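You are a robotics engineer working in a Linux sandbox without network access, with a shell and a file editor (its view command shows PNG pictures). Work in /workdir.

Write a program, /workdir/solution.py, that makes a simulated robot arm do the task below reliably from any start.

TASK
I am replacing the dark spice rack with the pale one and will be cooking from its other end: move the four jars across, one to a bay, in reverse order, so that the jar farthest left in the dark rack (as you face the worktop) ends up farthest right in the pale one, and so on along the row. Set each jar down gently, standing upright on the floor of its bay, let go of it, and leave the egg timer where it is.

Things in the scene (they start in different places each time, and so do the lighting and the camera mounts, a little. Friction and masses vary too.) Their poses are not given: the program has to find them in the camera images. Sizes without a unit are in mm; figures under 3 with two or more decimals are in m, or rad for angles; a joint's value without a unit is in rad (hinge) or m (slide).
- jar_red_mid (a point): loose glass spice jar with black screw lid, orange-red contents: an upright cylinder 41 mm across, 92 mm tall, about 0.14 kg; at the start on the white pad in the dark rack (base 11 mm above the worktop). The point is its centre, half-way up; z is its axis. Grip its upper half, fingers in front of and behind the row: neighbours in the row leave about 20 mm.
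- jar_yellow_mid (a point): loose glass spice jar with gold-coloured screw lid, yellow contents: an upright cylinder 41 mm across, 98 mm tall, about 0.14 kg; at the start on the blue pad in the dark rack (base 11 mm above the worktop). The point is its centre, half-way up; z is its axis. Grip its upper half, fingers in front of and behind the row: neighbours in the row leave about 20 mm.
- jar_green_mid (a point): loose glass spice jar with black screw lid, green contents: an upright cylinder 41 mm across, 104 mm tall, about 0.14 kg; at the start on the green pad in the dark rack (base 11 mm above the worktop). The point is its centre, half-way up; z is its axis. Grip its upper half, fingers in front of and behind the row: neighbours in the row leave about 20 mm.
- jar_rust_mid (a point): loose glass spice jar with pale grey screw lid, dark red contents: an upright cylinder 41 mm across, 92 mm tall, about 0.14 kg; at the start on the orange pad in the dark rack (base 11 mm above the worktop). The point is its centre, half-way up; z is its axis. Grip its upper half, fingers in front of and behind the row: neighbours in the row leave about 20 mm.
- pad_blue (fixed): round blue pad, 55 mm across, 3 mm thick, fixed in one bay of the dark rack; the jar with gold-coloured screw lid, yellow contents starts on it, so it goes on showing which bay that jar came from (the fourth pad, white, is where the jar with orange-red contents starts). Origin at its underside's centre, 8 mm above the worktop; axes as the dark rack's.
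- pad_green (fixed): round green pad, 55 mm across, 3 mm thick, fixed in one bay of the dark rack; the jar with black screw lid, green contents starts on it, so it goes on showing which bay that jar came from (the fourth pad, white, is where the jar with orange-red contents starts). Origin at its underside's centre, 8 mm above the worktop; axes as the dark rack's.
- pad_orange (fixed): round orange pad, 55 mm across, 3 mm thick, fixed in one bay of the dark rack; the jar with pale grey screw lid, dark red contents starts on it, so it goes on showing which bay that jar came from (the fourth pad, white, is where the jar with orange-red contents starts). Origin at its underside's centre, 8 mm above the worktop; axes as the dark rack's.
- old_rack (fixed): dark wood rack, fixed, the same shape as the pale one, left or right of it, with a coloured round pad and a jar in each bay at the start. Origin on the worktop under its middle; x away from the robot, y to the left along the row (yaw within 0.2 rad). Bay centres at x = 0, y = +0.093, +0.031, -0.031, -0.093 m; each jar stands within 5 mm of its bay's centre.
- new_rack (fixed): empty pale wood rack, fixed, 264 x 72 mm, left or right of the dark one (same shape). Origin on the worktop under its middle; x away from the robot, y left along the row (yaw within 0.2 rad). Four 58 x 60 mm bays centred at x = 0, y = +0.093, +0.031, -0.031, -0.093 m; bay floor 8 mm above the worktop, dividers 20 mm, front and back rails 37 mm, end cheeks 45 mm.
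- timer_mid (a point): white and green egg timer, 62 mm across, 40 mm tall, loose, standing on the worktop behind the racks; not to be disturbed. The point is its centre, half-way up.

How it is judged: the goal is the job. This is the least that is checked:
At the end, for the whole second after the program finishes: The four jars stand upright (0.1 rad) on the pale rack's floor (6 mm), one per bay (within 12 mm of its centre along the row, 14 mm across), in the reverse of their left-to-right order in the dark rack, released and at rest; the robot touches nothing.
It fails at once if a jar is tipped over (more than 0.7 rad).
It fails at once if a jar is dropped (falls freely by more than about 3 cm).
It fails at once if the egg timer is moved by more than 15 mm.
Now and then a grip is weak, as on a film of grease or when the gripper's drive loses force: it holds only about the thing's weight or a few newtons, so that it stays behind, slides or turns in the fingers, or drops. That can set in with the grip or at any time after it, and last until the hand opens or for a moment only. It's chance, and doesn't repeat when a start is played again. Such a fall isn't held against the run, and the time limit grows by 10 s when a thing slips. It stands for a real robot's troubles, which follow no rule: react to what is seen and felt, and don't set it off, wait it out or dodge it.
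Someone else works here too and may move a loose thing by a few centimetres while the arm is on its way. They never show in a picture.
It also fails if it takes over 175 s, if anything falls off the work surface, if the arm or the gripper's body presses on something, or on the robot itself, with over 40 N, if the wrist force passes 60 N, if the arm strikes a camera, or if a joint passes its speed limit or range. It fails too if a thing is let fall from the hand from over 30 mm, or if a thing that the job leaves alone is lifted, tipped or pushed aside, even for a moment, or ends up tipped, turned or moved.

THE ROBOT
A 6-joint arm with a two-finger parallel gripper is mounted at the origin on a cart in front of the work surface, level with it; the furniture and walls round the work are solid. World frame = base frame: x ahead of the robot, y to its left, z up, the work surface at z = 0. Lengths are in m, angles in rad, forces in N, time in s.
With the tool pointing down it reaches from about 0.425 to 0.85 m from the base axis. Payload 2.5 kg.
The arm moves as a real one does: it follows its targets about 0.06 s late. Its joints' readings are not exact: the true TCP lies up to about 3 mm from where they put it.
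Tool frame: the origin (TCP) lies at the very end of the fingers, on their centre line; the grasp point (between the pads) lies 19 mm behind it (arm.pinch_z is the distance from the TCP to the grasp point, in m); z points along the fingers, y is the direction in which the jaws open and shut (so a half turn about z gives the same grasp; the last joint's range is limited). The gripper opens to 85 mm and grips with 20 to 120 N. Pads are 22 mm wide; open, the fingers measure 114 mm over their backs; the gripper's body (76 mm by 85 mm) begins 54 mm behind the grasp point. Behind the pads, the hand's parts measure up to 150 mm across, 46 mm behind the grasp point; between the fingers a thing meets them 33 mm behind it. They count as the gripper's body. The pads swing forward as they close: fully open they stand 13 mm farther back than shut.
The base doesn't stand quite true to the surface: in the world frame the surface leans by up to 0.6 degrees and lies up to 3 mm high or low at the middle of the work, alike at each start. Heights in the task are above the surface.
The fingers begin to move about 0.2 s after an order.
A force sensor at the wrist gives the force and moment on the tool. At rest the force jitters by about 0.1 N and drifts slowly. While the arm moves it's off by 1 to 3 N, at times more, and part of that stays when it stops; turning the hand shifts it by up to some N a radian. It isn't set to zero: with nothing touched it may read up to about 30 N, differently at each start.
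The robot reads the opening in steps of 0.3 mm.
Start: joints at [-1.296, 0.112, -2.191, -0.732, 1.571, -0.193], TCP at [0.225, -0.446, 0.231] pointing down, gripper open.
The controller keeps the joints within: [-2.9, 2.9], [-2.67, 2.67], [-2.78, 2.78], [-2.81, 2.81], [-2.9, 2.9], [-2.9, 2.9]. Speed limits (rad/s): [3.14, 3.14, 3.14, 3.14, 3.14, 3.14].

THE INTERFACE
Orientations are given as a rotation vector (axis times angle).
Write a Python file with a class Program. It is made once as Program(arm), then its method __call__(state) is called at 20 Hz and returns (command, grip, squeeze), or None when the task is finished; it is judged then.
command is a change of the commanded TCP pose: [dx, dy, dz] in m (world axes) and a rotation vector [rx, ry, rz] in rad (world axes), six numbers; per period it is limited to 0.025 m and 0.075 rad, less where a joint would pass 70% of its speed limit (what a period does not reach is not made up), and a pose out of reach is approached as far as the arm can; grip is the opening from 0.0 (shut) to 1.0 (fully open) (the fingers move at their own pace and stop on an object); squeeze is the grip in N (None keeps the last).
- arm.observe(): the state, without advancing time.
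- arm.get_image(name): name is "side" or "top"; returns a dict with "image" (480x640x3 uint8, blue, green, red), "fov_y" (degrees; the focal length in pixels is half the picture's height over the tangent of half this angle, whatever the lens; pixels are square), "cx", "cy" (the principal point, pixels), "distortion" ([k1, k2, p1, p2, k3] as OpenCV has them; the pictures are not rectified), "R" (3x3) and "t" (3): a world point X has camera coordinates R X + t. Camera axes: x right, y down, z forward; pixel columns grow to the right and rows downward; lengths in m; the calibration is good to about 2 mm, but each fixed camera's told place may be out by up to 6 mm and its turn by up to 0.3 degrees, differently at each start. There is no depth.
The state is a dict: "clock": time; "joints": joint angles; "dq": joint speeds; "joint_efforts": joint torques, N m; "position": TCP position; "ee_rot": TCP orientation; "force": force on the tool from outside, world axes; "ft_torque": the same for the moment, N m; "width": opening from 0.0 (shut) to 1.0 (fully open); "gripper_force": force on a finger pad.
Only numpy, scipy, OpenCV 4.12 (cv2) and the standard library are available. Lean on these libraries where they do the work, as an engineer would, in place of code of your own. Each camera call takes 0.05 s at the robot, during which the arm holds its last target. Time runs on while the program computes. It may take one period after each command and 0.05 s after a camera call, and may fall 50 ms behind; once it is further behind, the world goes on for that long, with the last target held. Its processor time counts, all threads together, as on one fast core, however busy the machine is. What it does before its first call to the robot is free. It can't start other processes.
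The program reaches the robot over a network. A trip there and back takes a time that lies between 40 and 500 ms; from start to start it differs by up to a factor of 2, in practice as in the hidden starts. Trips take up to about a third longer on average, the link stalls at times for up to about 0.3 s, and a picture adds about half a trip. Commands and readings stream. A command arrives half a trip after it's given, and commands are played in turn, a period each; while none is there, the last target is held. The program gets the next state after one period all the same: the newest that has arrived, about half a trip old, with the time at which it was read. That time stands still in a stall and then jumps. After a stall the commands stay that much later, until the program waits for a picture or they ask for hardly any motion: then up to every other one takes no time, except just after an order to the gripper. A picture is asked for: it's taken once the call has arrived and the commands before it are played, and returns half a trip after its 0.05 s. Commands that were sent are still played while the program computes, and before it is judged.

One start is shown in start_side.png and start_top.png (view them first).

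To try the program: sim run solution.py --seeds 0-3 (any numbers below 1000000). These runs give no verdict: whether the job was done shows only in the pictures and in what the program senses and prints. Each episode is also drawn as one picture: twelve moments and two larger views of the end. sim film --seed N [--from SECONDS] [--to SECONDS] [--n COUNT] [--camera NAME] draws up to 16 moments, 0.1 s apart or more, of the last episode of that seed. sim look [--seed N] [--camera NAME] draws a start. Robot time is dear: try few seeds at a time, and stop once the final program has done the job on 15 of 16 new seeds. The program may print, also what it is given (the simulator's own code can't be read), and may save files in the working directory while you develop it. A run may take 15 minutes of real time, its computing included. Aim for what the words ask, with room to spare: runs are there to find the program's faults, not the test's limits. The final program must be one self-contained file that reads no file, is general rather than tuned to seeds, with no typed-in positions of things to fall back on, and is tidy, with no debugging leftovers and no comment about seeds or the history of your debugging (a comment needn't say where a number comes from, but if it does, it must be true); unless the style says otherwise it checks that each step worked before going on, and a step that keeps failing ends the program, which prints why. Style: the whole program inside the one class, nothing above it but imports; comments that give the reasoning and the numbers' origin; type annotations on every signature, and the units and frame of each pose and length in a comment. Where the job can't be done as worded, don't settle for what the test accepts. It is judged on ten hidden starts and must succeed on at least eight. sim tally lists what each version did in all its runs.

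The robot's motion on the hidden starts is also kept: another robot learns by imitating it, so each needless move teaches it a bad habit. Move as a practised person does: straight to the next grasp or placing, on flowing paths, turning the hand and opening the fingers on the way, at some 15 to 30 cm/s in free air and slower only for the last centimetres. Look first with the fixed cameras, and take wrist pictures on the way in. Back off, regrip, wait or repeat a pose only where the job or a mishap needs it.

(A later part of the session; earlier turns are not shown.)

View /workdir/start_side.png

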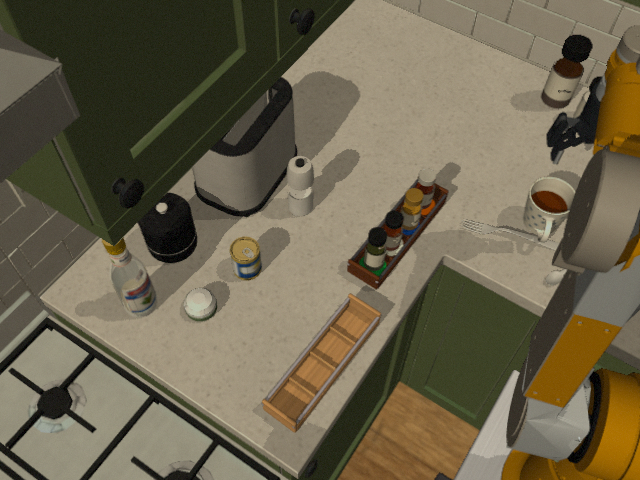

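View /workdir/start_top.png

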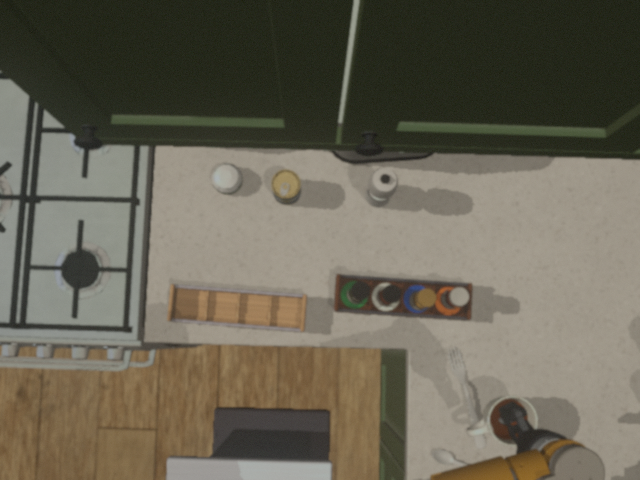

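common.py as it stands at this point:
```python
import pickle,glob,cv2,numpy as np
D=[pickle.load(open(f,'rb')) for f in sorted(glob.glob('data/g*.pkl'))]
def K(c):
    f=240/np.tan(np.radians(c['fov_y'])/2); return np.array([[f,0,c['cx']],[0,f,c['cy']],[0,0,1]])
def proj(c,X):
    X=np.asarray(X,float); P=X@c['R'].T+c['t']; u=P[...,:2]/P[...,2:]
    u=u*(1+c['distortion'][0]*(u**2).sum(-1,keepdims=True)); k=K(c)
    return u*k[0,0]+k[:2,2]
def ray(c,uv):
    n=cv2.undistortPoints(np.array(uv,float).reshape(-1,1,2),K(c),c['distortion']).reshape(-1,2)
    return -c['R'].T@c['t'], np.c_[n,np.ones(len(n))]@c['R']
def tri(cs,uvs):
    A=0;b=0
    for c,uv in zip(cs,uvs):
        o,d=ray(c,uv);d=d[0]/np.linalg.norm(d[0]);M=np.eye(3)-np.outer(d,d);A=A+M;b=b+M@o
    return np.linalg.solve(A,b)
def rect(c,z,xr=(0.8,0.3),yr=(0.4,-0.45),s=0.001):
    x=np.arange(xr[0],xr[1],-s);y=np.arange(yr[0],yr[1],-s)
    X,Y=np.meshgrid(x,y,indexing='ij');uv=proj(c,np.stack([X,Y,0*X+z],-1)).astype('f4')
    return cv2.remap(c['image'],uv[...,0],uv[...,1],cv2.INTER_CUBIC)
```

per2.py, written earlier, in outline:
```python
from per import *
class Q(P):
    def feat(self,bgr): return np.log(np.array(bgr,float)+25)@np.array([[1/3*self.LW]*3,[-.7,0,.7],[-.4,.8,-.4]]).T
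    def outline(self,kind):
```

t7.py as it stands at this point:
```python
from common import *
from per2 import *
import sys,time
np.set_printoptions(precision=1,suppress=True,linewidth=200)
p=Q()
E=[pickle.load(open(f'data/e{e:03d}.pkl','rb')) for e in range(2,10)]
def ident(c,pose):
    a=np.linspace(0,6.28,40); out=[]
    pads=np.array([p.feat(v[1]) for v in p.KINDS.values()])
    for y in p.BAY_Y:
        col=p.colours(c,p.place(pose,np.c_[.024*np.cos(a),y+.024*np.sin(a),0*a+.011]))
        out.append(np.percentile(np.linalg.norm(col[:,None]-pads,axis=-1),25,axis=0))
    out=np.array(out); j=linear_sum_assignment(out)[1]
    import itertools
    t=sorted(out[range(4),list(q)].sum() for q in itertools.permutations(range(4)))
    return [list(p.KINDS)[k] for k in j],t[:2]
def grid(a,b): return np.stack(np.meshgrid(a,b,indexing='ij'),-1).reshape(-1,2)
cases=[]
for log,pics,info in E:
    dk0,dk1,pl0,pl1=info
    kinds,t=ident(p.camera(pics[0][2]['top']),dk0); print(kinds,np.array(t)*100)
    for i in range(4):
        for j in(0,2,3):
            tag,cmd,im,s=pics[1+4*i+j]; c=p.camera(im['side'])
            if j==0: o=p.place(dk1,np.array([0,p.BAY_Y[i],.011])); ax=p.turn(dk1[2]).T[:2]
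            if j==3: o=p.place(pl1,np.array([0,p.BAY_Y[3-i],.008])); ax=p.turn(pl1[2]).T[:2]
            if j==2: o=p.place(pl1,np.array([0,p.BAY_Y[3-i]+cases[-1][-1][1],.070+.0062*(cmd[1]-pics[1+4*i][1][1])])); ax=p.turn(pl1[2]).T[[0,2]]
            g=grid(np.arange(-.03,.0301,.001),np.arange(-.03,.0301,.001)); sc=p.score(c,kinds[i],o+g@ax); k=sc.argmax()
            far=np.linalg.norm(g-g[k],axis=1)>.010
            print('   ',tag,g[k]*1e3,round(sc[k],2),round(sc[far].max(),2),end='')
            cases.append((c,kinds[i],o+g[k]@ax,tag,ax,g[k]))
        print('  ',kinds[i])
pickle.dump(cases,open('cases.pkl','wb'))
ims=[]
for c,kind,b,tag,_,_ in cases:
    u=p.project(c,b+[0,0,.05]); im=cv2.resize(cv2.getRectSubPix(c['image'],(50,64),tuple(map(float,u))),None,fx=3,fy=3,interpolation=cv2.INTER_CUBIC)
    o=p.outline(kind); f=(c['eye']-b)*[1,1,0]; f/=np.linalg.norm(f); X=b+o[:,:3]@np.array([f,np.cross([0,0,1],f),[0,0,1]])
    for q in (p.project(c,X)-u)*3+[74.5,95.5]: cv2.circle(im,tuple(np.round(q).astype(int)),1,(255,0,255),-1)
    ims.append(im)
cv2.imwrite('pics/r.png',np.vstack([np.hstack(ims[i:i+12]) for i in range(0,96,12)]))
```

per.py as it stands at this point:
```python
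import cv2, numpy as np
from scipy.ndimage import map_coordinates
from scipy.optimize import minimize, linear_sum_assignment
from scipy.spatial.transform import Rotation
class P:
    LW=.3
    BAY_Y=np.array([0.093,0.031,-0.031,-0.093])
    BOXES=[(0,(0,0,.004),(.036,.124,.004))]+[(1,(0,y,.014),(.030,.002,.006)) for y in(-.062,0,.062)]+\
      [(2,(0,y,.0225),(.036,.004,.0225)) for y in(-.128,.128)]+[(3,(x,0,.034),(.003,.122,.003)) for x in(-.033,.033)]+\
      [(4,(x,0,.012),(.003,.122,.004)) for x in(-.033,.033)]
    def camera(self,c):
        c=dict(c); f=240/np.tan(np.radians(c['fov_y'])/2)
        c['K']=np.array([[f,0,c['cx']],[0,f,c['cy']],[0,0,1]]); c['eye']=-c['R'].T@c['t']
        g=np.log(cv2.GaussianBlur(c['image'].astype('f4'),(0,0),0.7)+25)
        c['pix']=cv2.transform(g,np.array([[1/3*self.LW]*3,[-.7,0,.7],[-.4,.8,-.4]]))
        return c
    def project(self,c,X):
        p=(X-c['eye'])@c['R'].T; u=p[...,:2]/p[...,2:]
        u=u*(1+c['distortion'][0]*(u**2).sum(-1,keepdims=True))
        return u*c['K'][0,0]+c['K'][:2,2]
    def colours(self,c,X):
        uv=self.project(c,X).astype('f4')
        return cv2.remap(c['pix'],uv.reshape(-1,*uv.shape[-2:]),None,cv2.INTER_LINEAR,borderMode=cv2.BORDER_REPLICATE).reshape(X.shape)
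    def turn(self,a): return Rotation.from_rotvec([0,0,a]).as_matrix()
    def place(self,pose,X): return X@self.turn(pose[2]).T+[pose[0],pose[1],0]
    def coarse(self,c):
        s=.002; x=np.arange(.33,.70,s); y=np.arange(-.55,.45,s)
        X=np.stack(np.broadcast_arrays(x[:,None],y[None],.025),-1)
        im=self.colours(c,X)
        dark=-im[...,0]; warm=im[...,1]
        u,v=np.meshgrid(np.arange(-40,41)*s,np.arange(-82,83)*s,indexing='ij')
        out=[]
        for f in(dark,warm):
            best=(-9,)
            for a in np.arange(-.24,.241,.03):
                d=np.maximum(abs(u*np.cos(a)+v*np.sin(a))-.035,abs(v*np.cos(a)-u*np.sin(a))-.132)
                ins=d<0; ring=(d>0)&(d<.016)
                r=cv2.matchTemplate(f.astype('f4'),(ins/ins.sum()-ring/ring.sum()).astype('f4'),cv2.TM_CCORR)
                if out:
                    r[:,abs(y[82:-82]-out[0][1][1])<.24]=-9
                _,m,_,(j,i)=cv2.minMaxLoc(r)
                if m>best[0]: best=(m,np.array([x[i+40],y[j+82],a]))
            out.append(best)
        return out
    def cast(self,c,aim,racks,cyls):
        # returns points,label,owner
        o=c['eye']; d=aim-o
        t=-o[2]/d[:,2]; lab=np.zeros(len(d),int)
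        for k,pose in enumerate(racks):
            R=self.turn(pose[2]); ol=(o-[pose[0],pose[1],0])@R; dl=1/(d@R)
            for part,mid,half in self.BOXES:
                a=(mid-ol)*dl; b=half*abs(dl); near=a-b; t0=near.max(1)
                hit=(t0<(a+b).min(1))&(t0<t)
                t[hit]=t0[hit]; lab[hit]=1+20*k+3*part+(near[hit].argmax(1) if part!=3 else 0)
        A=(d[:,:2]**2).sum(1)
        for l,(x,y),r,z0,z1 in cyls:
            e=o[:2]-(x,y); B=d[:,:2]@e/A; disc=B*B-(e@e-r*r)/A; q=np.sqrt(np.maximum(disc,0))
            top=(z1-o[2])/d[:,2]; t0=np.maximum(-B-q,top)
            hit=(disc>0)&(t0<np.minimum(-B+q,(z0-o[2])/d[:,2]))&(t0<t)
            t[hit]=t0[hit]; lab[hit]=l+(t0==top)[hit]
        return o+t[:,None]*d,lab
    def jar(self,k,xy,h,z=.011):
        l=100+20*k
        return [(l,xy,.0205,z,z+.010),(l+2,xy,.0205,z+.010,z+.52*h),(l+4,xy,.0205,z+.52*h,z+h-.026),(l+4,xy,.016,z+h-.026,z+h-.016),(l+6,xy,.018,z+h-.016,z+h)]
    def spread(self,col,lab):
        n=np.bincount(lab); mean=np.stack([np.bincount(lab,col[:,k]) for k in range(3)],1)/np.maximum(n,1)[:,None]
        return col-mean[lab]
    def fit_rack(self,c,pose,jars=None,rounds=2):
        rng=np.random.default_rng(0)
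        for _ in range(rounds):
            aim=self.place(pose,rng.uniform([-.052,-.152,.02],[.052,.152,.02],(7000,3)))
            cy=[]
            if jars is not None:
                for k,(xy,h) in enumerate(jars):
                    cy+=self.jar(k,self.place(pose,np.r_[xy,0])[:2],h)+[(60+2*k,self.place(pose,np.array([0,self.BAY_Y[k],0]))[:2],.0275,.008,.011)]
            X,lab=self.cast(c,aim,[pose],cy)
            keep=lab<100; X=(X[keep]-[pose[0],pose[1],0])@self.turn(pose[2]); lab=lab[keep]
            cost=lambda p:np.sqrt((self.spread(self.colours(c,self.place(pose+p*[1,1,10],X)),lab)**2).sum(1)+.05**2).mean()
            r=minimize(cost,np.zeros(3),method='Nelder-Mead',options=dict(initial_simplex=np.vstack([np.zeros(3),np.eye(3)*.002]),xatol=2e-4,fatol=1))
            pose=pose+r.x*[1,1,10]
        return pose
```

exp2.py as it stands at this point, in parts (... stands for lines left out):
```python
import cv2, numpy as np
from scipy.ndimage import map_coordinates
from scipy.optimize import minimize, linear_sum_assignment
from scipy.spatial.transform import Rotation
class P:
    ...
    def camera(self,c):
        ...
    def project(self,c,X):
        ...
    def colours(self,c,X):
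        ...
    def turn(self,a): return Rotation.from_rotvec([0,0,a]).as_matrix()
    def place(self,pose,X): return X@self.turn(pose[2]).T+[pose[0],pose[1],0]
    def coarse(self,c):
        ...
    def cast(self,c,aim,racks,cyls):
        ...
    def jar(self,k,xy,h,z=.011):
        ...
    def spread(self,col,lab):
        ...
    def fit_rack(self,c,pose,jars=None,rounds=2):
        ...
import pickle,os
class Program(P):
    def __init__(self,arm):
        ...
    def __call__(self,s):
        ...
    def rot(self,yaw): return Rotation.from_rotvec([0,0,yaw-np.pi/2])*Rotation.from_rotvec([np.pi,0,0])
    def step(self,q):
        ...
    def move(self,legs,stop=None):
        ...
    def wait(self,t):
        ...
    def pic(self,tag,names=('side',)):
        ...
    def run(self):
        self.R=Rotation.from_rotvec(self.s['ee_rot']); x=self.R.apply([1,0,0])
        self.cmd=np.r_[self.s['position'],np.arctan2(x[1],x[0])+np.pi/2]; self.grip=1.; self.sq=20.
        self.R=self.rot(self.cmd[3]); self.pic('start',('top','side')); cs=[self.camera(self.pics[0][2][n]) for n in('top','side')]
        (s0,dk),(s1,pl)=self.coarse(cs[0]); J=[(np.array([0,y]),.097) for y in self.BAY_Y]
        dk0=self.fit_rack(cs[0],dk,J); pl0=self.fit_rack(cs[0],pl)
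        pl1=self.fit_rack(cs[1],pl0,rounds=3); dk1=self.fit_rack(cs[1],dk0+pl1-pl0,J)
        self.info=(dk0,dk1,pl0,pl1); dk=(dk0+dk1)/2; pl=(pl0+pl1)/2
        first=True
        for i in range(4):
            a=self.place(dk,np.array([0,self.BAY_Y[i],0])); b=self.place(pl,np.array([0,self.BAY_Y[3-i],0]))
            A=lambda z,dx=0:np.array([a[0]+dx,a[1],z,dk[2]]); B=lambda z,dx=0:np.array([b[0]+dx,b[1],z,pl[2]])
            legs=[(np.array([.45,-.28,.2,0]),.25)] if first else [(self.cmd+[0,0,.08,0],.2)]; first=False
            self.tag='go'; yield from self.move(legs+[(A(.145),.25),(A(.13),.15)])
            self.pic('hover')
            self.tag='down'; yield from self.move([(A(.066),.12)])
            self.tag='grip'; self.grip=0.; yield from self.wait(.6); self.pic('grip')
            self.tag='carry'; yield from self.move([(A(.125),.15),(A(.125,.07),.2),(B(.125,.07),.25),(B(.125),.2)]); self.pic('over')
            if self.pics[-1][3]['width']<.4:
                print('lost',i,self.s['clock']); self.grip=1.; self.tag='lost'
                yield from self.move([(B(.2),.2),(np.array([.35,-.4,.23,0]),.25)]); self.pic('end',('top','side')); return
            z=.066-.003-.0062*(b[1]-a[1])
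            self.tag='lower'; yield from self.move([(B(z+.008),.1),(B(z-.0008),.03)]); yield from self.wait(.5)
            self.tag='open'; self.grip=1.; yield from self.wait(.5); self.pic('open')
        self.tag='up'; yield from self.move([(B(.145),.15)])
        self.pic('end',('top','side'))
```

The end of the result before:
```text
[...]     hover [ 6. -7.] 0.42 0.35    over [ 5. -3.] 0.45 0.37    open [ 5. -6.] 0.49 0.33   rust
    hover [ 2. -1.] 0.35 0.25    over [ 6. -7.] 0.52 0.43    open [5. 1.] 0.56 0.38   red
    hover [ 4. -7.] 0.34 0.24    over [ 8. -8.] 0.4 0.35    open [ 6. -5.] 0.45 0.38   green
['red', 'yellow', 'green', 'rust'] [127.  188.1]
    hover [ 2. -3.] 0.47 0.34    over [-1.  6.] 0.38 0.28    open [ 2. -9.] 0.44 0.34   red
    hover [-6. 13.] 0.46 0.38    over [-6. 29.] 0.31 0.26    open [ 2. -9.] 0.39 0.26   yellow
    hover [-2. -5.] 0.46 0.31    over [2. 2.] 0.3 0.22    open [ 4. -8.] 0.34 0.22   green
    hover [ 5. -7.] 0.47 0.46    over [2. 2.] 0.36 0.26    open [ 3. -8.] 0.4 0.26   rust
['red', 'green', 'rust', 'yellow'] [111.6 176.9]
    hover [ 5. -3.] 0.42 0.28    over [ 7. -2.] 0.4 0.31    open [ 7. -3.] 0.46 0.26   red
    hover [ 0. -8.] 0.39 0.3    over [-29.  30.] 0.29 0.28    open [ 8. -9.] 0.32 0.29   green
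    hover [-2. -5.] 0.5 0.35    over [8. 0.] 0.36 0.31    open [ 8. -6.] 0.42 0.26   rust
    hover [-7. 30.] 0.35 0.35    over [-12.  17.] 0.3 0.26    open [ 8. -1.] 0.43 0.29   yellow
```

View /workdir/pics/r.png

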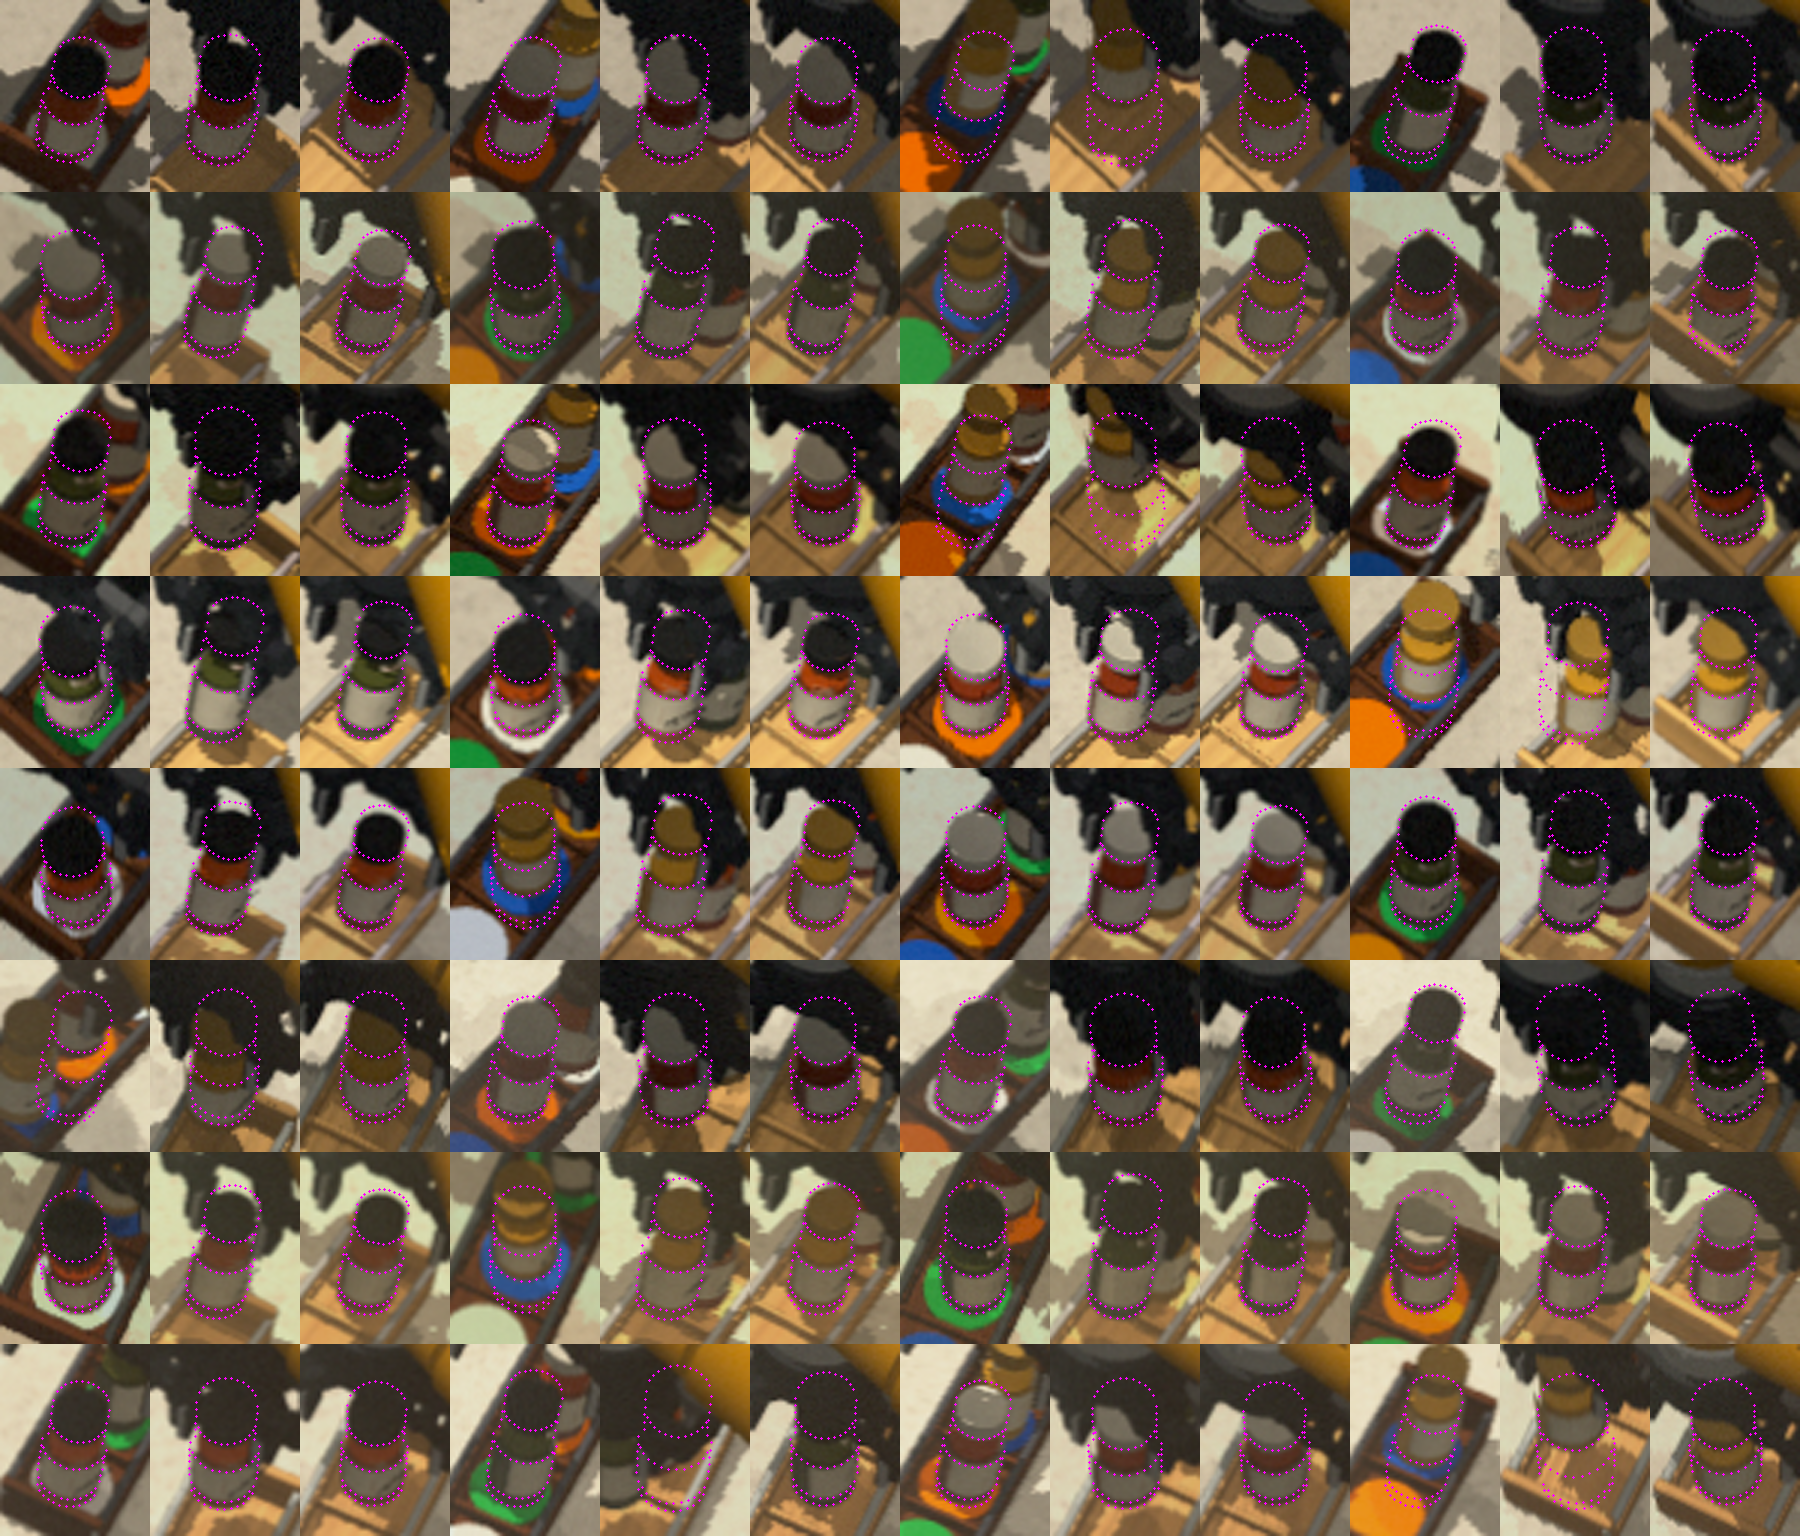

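```bash
cd /workdir; cat > t8.py <<'E'
from common import *
from per2 import *
np.set_printoptions(precision=1,suppress=True,linewidth=200)
p=Q()
src=open('t7.py').read(); exec(src[src.index('E=['):src.index('cases=[]')])
av={k:[] for k in p.KINDS}; truth=[]
for log,pics,info in E:
    dk0,dk1,pl0,pl1=info; ct=p.camera(pics[0][2]['top'])
    kinds,t=ident(ct,dk0)
    for i,k in enumerate(kinds):
        h=p.KINDS[k][0]; g=grid(np.arange(-.008,.0081,.0005),np.arange(-.008,.0081,.0005))
        b=p.place(dk0,np.c_[g+[0,p.BAY_Y[i]],0*g[:,0]+h+.011]); a=np.linspace(0,6.28,40); n=np.c_[np.cos(a),np.sin(a),0*a]
        inn=p.colours(ct,b[:,None]+n*.0155); out=p.colours(ct,b[:,None]+n*.0205); m=p.colours(ct,b[:,None]+n*.008).mean(1,keepdims=True)
        sc=(np.minimum(np.linalg.norm(out-m,axis=-1),.3)-np.linalg.norm(inn-m,axis=-1)).mean(1); j=sc.argmax(); truth.append(g[j]); print(k,g[j]*1e3,end=' ')
        c=p.camera(pics[1+4*i][2]['side']); o=p.place(dk1,np.r_[g[j]+[0,p.BAY_Y[i]],.011])
        v=o-c['eye']; sl=-v[2]/np.hypot(*v[:2]); v[2]=0; v/=np.linalg.norm(v); u=np.cross(v,[0,0,1])
        aa=np.arange(-.03,.03,.0002); z=np.arange(.130,-.02,-.0002)
        X=o+aa[None,:,None]*u+z[:,None,None]*[0,0,1]-np.sqrt(np.maximum(.0205**2-aa**2,0))[None,:,None]*v
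        av[k].append(p.colours(dict(c,pix=c['image']),X))
    print()
np.save('truth.npy',truth); print(np.mean(truth,0)*1e3,np.std(truth,0)*1e3)
ims=[]
for k,v in av.items():
    m=np.mean(v,0); print(k,[(z,np.median(np.array(v)[:,int((130-z)/.2),170],0).astype(int).tolist()) for z in(3,30,62,p.KINDS[k][0]*1e3-2,p.KINDS[k][0]*1e3+20)])
    r=cv2.convertScaleAbs(m,alpha=1.8)
    for zz in range(-10,130,10): r[int((130-zz)/.2),:20 if zz%50 else 60]=255
    ims.append(r)
cv2.imwrite('pics/r.png',np.hstack(ims))
E
python3 t8.py
```

View /workdir/pics/r.png

```text
red [-1.5  7. ] rust [ 2. -2.] yellow [-1.5 -2.5] green [-3.5  3.5] 
rust [-0.5 -2.5] green [-3.  3.] yellow [0.5 3.5] red [-2.5  2.5] 
green [-7.  -1.5] rust [-4.   2.5] yellow [ 3. -5.] red [-3.5  3. ] 
green [ 1.  -0.5] red [-0.5  3.5] rust [3.  0.5] yellow [-4.   5.5] 
red [-4.5  5. ] yellow [2. 0.] rust [4.5 0. ] green [-4.  -2.5] 
yellow [-1. -2.] rust [ 3. -3.] red [-2.  4.] green [ 0.5 -2. ] 
red [-2.  1.] yellow [2.5 0. ] green [-6.5 -0.5] rust [ 4.  -3.5] 
red [0.  3.5] green [-5.5 -2. ] rust [-3.5 -2.5] yellow [-1.   0.5] 
[-1.1  0.5] [3. 3.]
red [(3, [103, 117, 125]), (30, [71, 86, 96]), (62, [44, 59, 82]), (90.0, [21, 34, 61]), (112.0, [27, 33, 34])]
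yellow [(3, [94, 64, 30]), (30, [79, 92, 98]), (62, [46, 73, 86]), (96.0, [31, 60, 73]), (118.0, [36, 66, 90])]
green [(3, [45, 87, 38]), (30, [75, 91, 97]), (62, [76, 94, 101]), (102.0, [24, 30, 33]), (124.0, [25, 31, 34])]
rust [(3, [10, 68, 158]), (30, [79, 93, 98]), (62, [35, 49, 66]), (90.0, [68, 79, 85]), (112.0, [85, 102, 109])]
```

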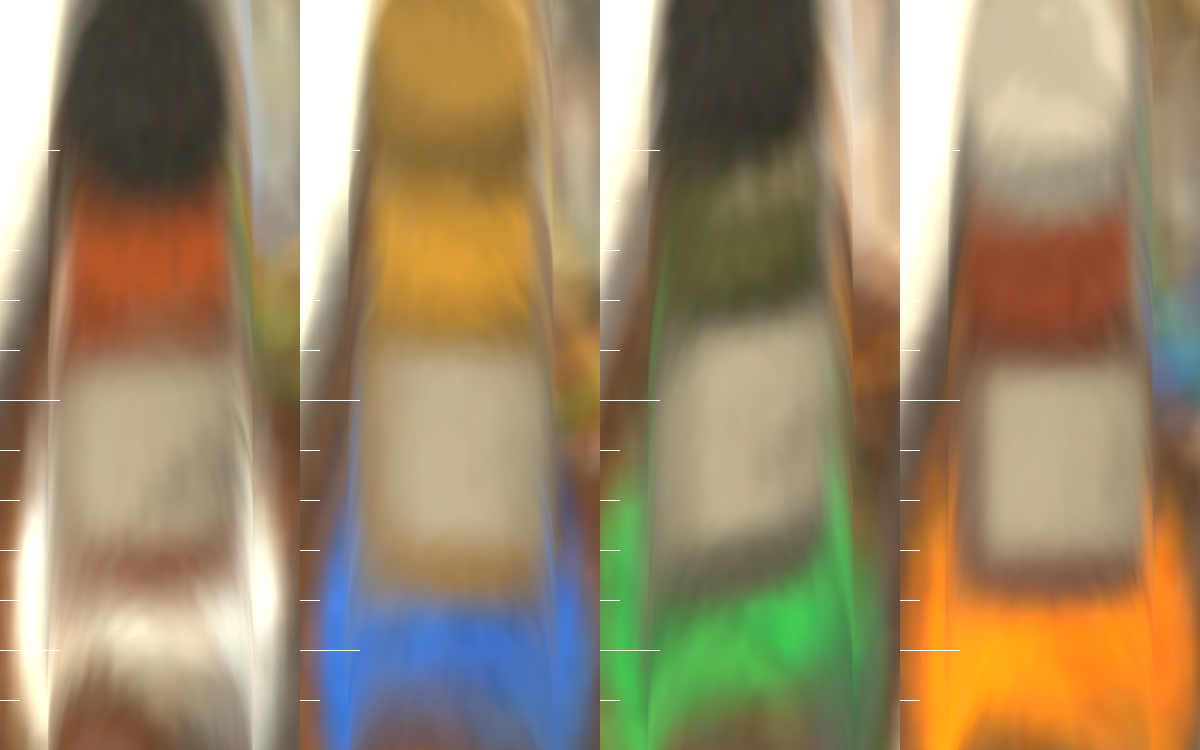

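```bash
cd /workdir; cat > per2.py <<'E'
from per import *
class Q(P):
    KINDS={'red':(.092,(190,190,190),(22,22,22),(18,45,105),(50,58,88)),
           'yellow':(.098,(160,80,30),(30,75,100),(25,88,120),(45,78,95)),
           'green':(.104,(60,150,40),(22,22,22),(25,55,50),(45,55,52)),
           'rust':(.092,(30,110,210),(90,102,108),(22,36,80),(42,46,66))}
    LABEL=(82,97,104)
    G=dict(z0=.006,l0=.16,l1=.59,lid=.011,rl=.0175,rb=.019,rn=.016,step=.0015,sat=.12,w=.5)
    def feat(self,bgr): return np.log(np.array(bgr,float)+25)@np.array([[1/3*self.LW]*3,[-.7,0,.7],[-.4,.8,-.4]]).T
    def outline(self,kind):
        h,_,lid,neck,glass=self.KINDS[kind]; G=self.G; lid,neck,glass,label=map(self.feat,(lid,neck,glass,self.LABEL)); R=G['rb']
        rows=[]
        arc=np.radians(np.linspace(-66,66,12))
        for z,r,d in((G['z0'],R,None),(G['l0']*h,R,label-glass),(G['l1']*h,R,neck-label),(h-G['lid'],G['rl'],lid-neck)):
            for a in arc: rows.append((r*np.cos(a),r*np.sin(a),z,np.cos(a),np.sin(a),*(np.zeros(3) if d is None else -d/np.linalg.norm(d))))
        for a in arc+np.pi: rows.append((G['rl']*np.cos(a),G['rl']*np.sin(a),h,np.cos(a),np.sin(a),0,0,0))
        for s in(-1,1):
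            for z in np.linspace(.1,1,12): rows.append((0,s*(R if z<.6 else G['rl']),z*h,0,s,0,0,0))
        face=[]
        for zs,r,col in(([.5*(G['z0']+G['l0']*h)],R,glass),(np.linspace(G['l0']*h+.004,G['l1']*h-.004,4),R,label),(np.linspace(G['l1']*h+.008,h-G['lid']-.006,3),G['rn'],neck),([h-.005],G['rl'],lid),([h],.008,lid)):
            for z in zs:
                for a in np.radians(np.linspace(-50,50,7)): face.append((r*np.cos(a),r*np.sin(a),z,*col))
        return np.array(rows),np.array(face)
    def score(self,c,kind,bases,parts=False):
        o,face=self.outline(kind)
        f=(c['eye']-bases)*[1,1,0]; f/=np.linalg.norm(f,axis=1,keepdims=True)
        fr=np.stack([f,np.cross([0,0,1],f),np.broadcast_to([0,0,1.],f.shape)],1)
        X=bases[:,None]+o[:,:3]@fr; n=self.G['step']*o[:,3:5]@fr[:,:2]
        d=self.colours(c,X+n)-self.colours(c,X-n)
        e=np.where(o[:,5:].any(1),(d*o[:,5:]).sum(-1),np.linalg.norm(d,axis=-1))
        v=(e/(abs(e)+self.G['sat'])).mean(1)
        a=self.colours(c,bases[:,None]+face[:,:3]@fr); a-=a.mean(1,keepdims=True); b=face[:,3:]-face[:,3:].mean(0)
        ncc=(a*b).sum((1,2))/np.sqrt(((a*a).sum((1,2))+len(b)*.02**2)*(b*b).sum())
        return (v,ncc) if parts else v+self.G['w']*ncc
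E
cat > t9.py <<'E'
from common import *
from per2 import *
np.set_printoptions(precision=1,suppress=True,linewidth=200)
p=Q()
src=open('t7.py').read(); exec(src[src.index('E=['):src.index('cases=[]')])
T=np.load('truth.npy'); C=[]
for n,(log,pics,info) in enumerate(E):
    dk0,dk1,pl0,pl1=info; kinds,t=ident(p.camera(pics[0][2]['top']),dk0)
    for i,k in enumerate(kinds): C.append([p.camera(pics[1+4*i][2]['side']),k,p.place(dk1,np.r_[T[4*n+i]+[0,p.BAY_Y[i]],.011])])
C0=[c[2].copy() for c in C]
names=['z0','l0','l1','lid','rl','rb']; sc=np.array([.002,.02,.02,.002,.001,.001])
for it in range(3):
    def f(x):
        p.G.update(zip(names,x*sc)); return -np.mean([p.score(c,k,b[None],True)[0][0] for c,k,b in C if it or k in('rust','yellow')])
    x0=np.array([p.G[n] for n in names])/sc
    r=minimize(f,x0,method='Nelder-Mead',options=dict(initial_simplex=np.vstack([x0,x0+np.eye(6)]),xatol=.1,maxfev=250)); f(r.x); print(r.fun,{k:round(v,4) for k,v in p.G.items()})
    g=np.c_[grid(np.arange(-.006,.0061,.0005),np.arange(-.006,.0061,.0005)),np.zeros(625)]
    d=np.array([g[p.score(c,k,b+g).argmax()] for (c,k,_),b in zip(C,C0)])
    for kk in p.KINDS: m=[c[1]==kk for c in C]; print('  ',kk,d[m].mean(0)*1e3,d[m].std(0)*1e3)
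    m=[c[1] in('rust','yellow') for c in C]
    for c,b,dd in zip(C,C0,d): c[2]=b+dd-d[m].mean(0)
E
python3 t9.py
```

```text
-0.5084182607654125 {'z0': np.float64(0.0032), 'l0': np.float64(0.1692), 'l1': np.float64(0.6035), 'lid': np.float64(0.0154), 'rl': np.float64(0.0167), 'rb': np.float64(0.0179), 'rn': 0.016, 'step': 0.0015, 'sat': 0.12, 'w': 0.5}
   red [ 1.8 -0.1  0. ] [1.3 1.2 0. ]
   yellow [-0.2  0.1  0. ] [1.  1.3 0. ]
   green [2.  0.6 0. ] [1.4 1.5 0. ]
   rust [0.2 0.2 0. ] [0.6 0.6 0. ]
-0.5111072316911803 {'z0': np.float64(0.0037), 'l0': np.float64(0.1646), 'l1': np.float64(0.6008), 'lid': np.float64(0.0148), 'rl': np.float64(0.0167), 'rb': np.float64(0.0181), 'rn': 0.016, 'step': 0.0015, 'sat': 0.12, 'w': 0.5}
   red [ 1.7 -0.1  0. ] [1.1 1.2 0. ]
   yellow [-0.2  0.   0. ] [0.9 1.4 0. ]
   green [2.1 0.6 0. ] [1.4 1.4 0. ]
   rust [0.1 0.1 0. ] [0.6 0.6 0. ]
-0.5115308242530403 {'z0': np.float64(0.0038), 'l0': np.float64(0.1625), 'l1': np.float64(0.5978), 'lid': np.float64(0.0147), 'rl': np.float64(0.0166), 'rb': np.float64(0.018), 'rn': 0.016, 'step': 0.0015, 'sat': 0.12, 'w': 0.5}
   red [ 1.7 -0.2  0. ] [1.1 1.3 0. ]
   yellow [-0.2  0.   0. ] [0.9 1.4 0. ]
   green [2.1 0.6 0. ] [1.4 1.4 0. ]
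   rust [0.1 0.1 0. ] [0.6 0.6 0. ]
```

```bash
cd /workdir; sed -i 's/G=dict(z0.*/G=dict(z0=.004,l0=.165,l1=.60,lid=.015,rl=.0167,rb=.018,rn=.015,step=.0015,sat=.12,w=.5)/' per2.py
sed -i 's/o=p.outline(kind);/o=p.outline(kind)[0];/; s/g=grid(np.arange(-.03,.0301,.001),np.arange(-.03,.0301,.001))/g=grid(np.arange(-.04,.0401,.001),np.arange(-.04,.0401,.001))/; s/>.010/>(.010 if j!=2 else .015)/' t7.py; python3 t7.py
```

View /workdir/pics/r.png

```text
['red', 'rust', 'yellow', 'green'] [114.  190.4]
    hover [0. 6.] 0.98 0.68    over [ 5. -3.] 1.0 0.61    open [5. 7.] 1.06 0.57   red
    hover [ 2. -1.] 1.01 0.67    over [  7. -10.] 0.93 0.6    open [5. 3.] 0.95 0.44   rust
    hover [-1. -2.] 0.92 0.57    over [  9. -15.] 0.86 0.7    open [4. 2.] 0.91 0.55   yellow
    hover [-3.  2.] 0.96 0.6    over [ 11. -23.] 0.85 0.61    open [4. 7.] 0.79 0.56   green
['rust', 'green', 'yellow', 'red'] [ 98.4 177.8]
    hover [ 0. -2.] 0.94 0.75    over [-3.  0.] 0.82 0.37    open [-3. -3.] 0.89 0.54   rust
    hover [-3.  5.] 0.84 0.46    over [-2. -2.] 0.73 0.39    open [-3.  5.] 0.77 0.45   green
    hover [0. 2.] 0.99 0.62    over [-1. -3.] 0.87 0.52    open [-2.  3.] 0.93 0.5   yellow
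    hover [0. 5.] 0.95 0.54    over [-1. -4.] 0.88 0.48    open [-1.  5.] 0.89 0.54   red
['green', 'rust', 'yellow', 'red'] [113.7 185.4]
    hover [-2.  0.] 1.02 0.52    over [1. 3.] 0.81 0.52    open [ 3. -1.] 0.91 0.58   green
    hover [-3.  3.] 1.08 0.63    over [ 3. -2.] 0.94 0.72    open [3. 4.] 1.0 0.53   rust
    hover [ 2. -4.] 1.05 0.62    over [ 6. -6.] 0.68 0.61    open [ 3. -2.] 0.8 0.48   yellow
    hover [-2.  4.] 1.08 0.71    over [ 4. -5.] 0.92 0.82    open [3. 6.] 1.01 0.64   red
['green', 'red', 'rust', 'yellow'] [104.6 176.4]
    hover [1. 0.] 0.95 0.46    over [ 6. -1.] 0.81 0.56    open [ 6. -1.] 0.9 0.53   green
    hover [0. 2.] 1.04 0.74    over [ 7. -2.] 0.89 0.59    open [7. 2.] 1.02 0.63   red
    hover [3. 1.] 1.09 0.91    over [ 7. -1.] 0.87 0.62    open [7. 0.] 0.99 0.55   rust
    hover [-3.  5.] 1.09 0.65    over [ 7. -2.] 0.87 0.66    open [7. 6.] 0.96 0.58   yellow
['red', 'yellow', 'rust', 'green'] [138.9 198.5]
    hover [-4.  5.] 1.05 0.59    over [1. 3.] 1.0 0.56    open [3. 1.] 1.08 0.65   red
    hover [1. 0.] 1.04 0.81    over [2. 0.] 0.92 0.52    open [ 3. -2.] 0.97 0.56   yellow
    hover [4. 0.] 1.1 0.84    over [2. 0.] 0.95 0.52    open [ 3. -2.] 1.01 0.54   rust
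    hover [-1.  1.] 1.04 0.47    over [ 3. -2.] 0.87 0.5    open [3. 0.] 0.91 0.51   green
['yellow', 'rust', 'red', 'green'] [ 97.7 175.9]
    hover [ 0. -2.] 0.86 0.7    over [ 3. -1.] 0.83 0.6    open [ 4. -2.] 0.91 0.47   yellow
    hover [ 4. -3.] 0.82 0.69    over [ 3. -3.] 0.89 0.57    open [ 2. -3.] 0.94 0.5   rust
    hover [0. 4.] 0.82 0.55    over [ 4. -4.] 0.99 0.69    open [3. 6.] 1.02 0.52   red
    hover [ 2. -3.] 0.69 0.35    over [ 5. -7.] 0.77 0.62    open [ 3. -1.] 0.83 0.57   green
['red', 'yellow', 'green', 'rust'] [127.  188.1]
    hover [-1.  1.] 0.96 0.55    over [-3.  5.] 0.83 0.42    open [ 1. -4.] 0.92 0.49   red
    hover [ 1. -2.] 0.95 0.81    over [0. 0.] 0.84 0.43    open [ 1. -5.] 0.87 0.54   yellow
    hover [-4.  0.] 0.82 0.44    over [0. 0.] 0.68 0.41    open [ 1. -2.] 0.75 0.4   green
    hover [ 4. -4.] 0.86 0.73    over [ 1. -2.] 0.82 0.39    open [ 1. -4.] 0.82 0.4   rust
['red', 'green', 'rust', 'yellow'] [111.6 176.9]
    hover [4. 2.] 0.88 0.57    over [4. 1.] 0.85 0.47    open [6. 1.] 0.93 0.46   red
    hover [-2. -2.] 0.81 0.44    over [4. 3.] 0.67 0.48    open [ 5. -4.] 0.71 0.46   green
    hover [-3. -2.] 0.97 0.5    over [ 6. -1.] 0.8 0.46    open [ 6. -2.] 0.86 0.37   rust
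    hover [-1.  3.] 0.92 0.56    over [5. 5.] 0.77 0.57    open [6. 3.] 0.86 0.47   yellow
```

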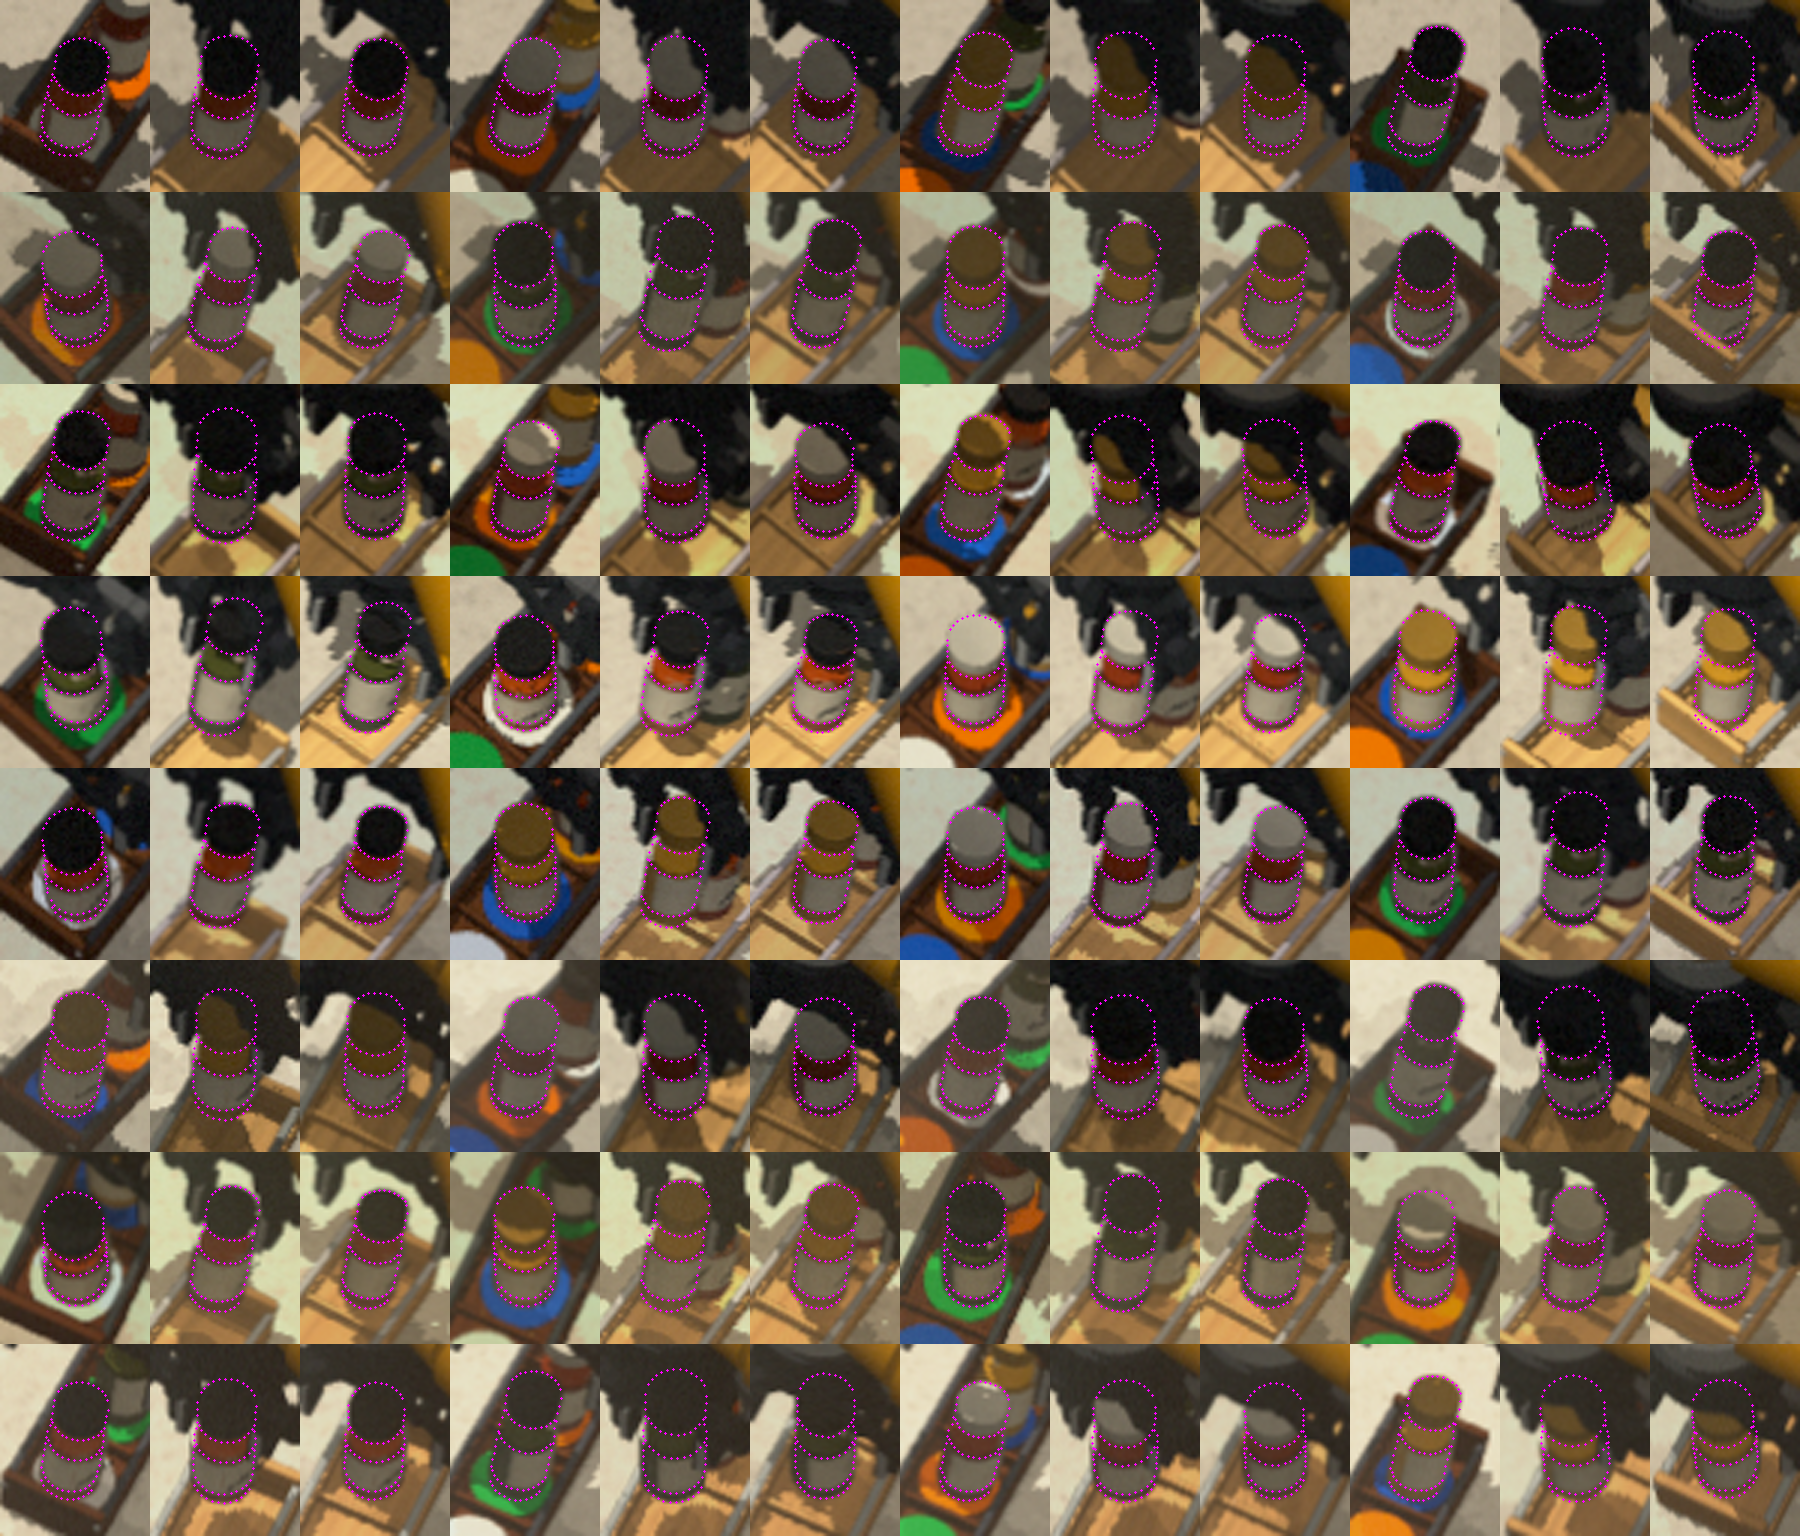

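```bash
cd /workdir; python3 - <<'E'
s=open('exp2.py').read()
a=s.index("            self.tag='down'")
s=s[:a]+"""            yield from self.move([(A(.085),.12)])
            self.grip=0.; yield from self.wait(1.2); f0=self.s['force'].copy(); rec=[]
            def stop():
                rec.append((round(self.s['position'][2]*1e3,1),round(float(self.s['force'][2]-f0[2]),1),round(self.s['width']*85,1),round(self.s['gripper_force'])))
                return self.s['force'][2]-f0[2]>48
            yield from self.move([(A(.069),.003)],stop); print([tuple(map(float,r)) for r in rec[::6]])
            self.grip=1.; yield from self.wait(1); return
"""
open('exp3.py','w').write(s)
E
sim run exp3.py --seeds 1-3
```

```text
seed 1: ran (12.26 s, 0.33 s of it while the program computed)
  peaks (forces smoothed over 0.04 s; joint_speed as a share of its limit): {'wrist_N': 58.79, 'joint_speed': 0.29}
  printed:
    [(86.4, 0.0, 39.1, 23.0), (86.4, 0.5, 39.1, 23.0), (86.4, 0.4, 39.1, 23.0), (86.4, 8.1, 39.1, 24.0), (86.3, 12.3, 39.1, 24.0), (86.3, 17.4, 39.1, 24.0), (86.3, 21.9, 39.1, 25.0), (86.2, 26.5, 39.1, 25.0), (86.1, 29.8, 39.1, 26.0), (86.0, 33.0, 39.1, 26.0), (85.9, 37.6, 39.1, 27.0), (85.8, 41.6, 39.1, 28.0), (85.8, 45.0, 39.1, 28.0)]
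seed 2: stopped at 9.62 s: the force at the wrist passed 60 N (9.62 s, 0.3 s of it while the program computed)
  peaks (forces smoothed over 0.04 s; joint_speed as a share of its limit): {'wrist_N': 60.0, 'joint_speed': 0.29}
  printed:
    [(86.2, 0.0, 39.1, 23.0), (86.2, 0.2, 39.1, 23.0), (86.2, 0.4, 39.1, 23.0), (86.2, 6.3, 39.1, 24.0), (86.2, 12.3, 39.1, 25.0), (86.1, 22.5, 39.1, 26.0), (86.0, 28.7, 39.1, 27.0), (85.9, 38.8, 39.1, 30.0), (85.8, 45.1, 39.1, 32.0)]
seed 3: ran (13.77 s, 0.3 s of it while the program computed)
  peaks (forces smoothed over 0.04 s; joint_speed as a share of its limit): {'wrist_N': 42.71, 'joint_speed': 0.29}
  printed:
    [(86.4, 0.0, 38.1, 20.0), (86.4, 0.2, 38.1, 20.0), (86.4, 0.1, 38.1, 20.0), (86.3, 6.7, 38.1, 21.0), (86.2, 12.7, 38.1, 21.0), (86.2, 16.8, 38.1, 21.0), (86.2, 21.3, 38.1, 22.0), (86.1, 25.5, 38.1, 22.0), (86.0, 27.8, 38.1, 22.0), (85.9, 32.6, 38.1, 22.0), (85.8, 35.6, 38.1, 22.0), (85.6, 36.1, 38.1, 21.0), (84.8, 34.0, 38.1, 18.0), (83.9, 33.0, 37.8, 17.0), (83.1, 31.5, 37.8, 17.0), (82.1, 30.9, 37.6, 17.0), (81.5, 32.9, 37.6, 17.0), (80.5, 30.1, 37.6, 17.0), (79.8, 28.7, 37.3, 17.0)]
seed 1 drawn, picture: /workdir/pics/film_25_1.png
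seed 2 drawn, picture: /workdir/pics/film_25_2.png
seed 3 drawn, picture: /workdir/pics/film_25_3.png
3 run
```

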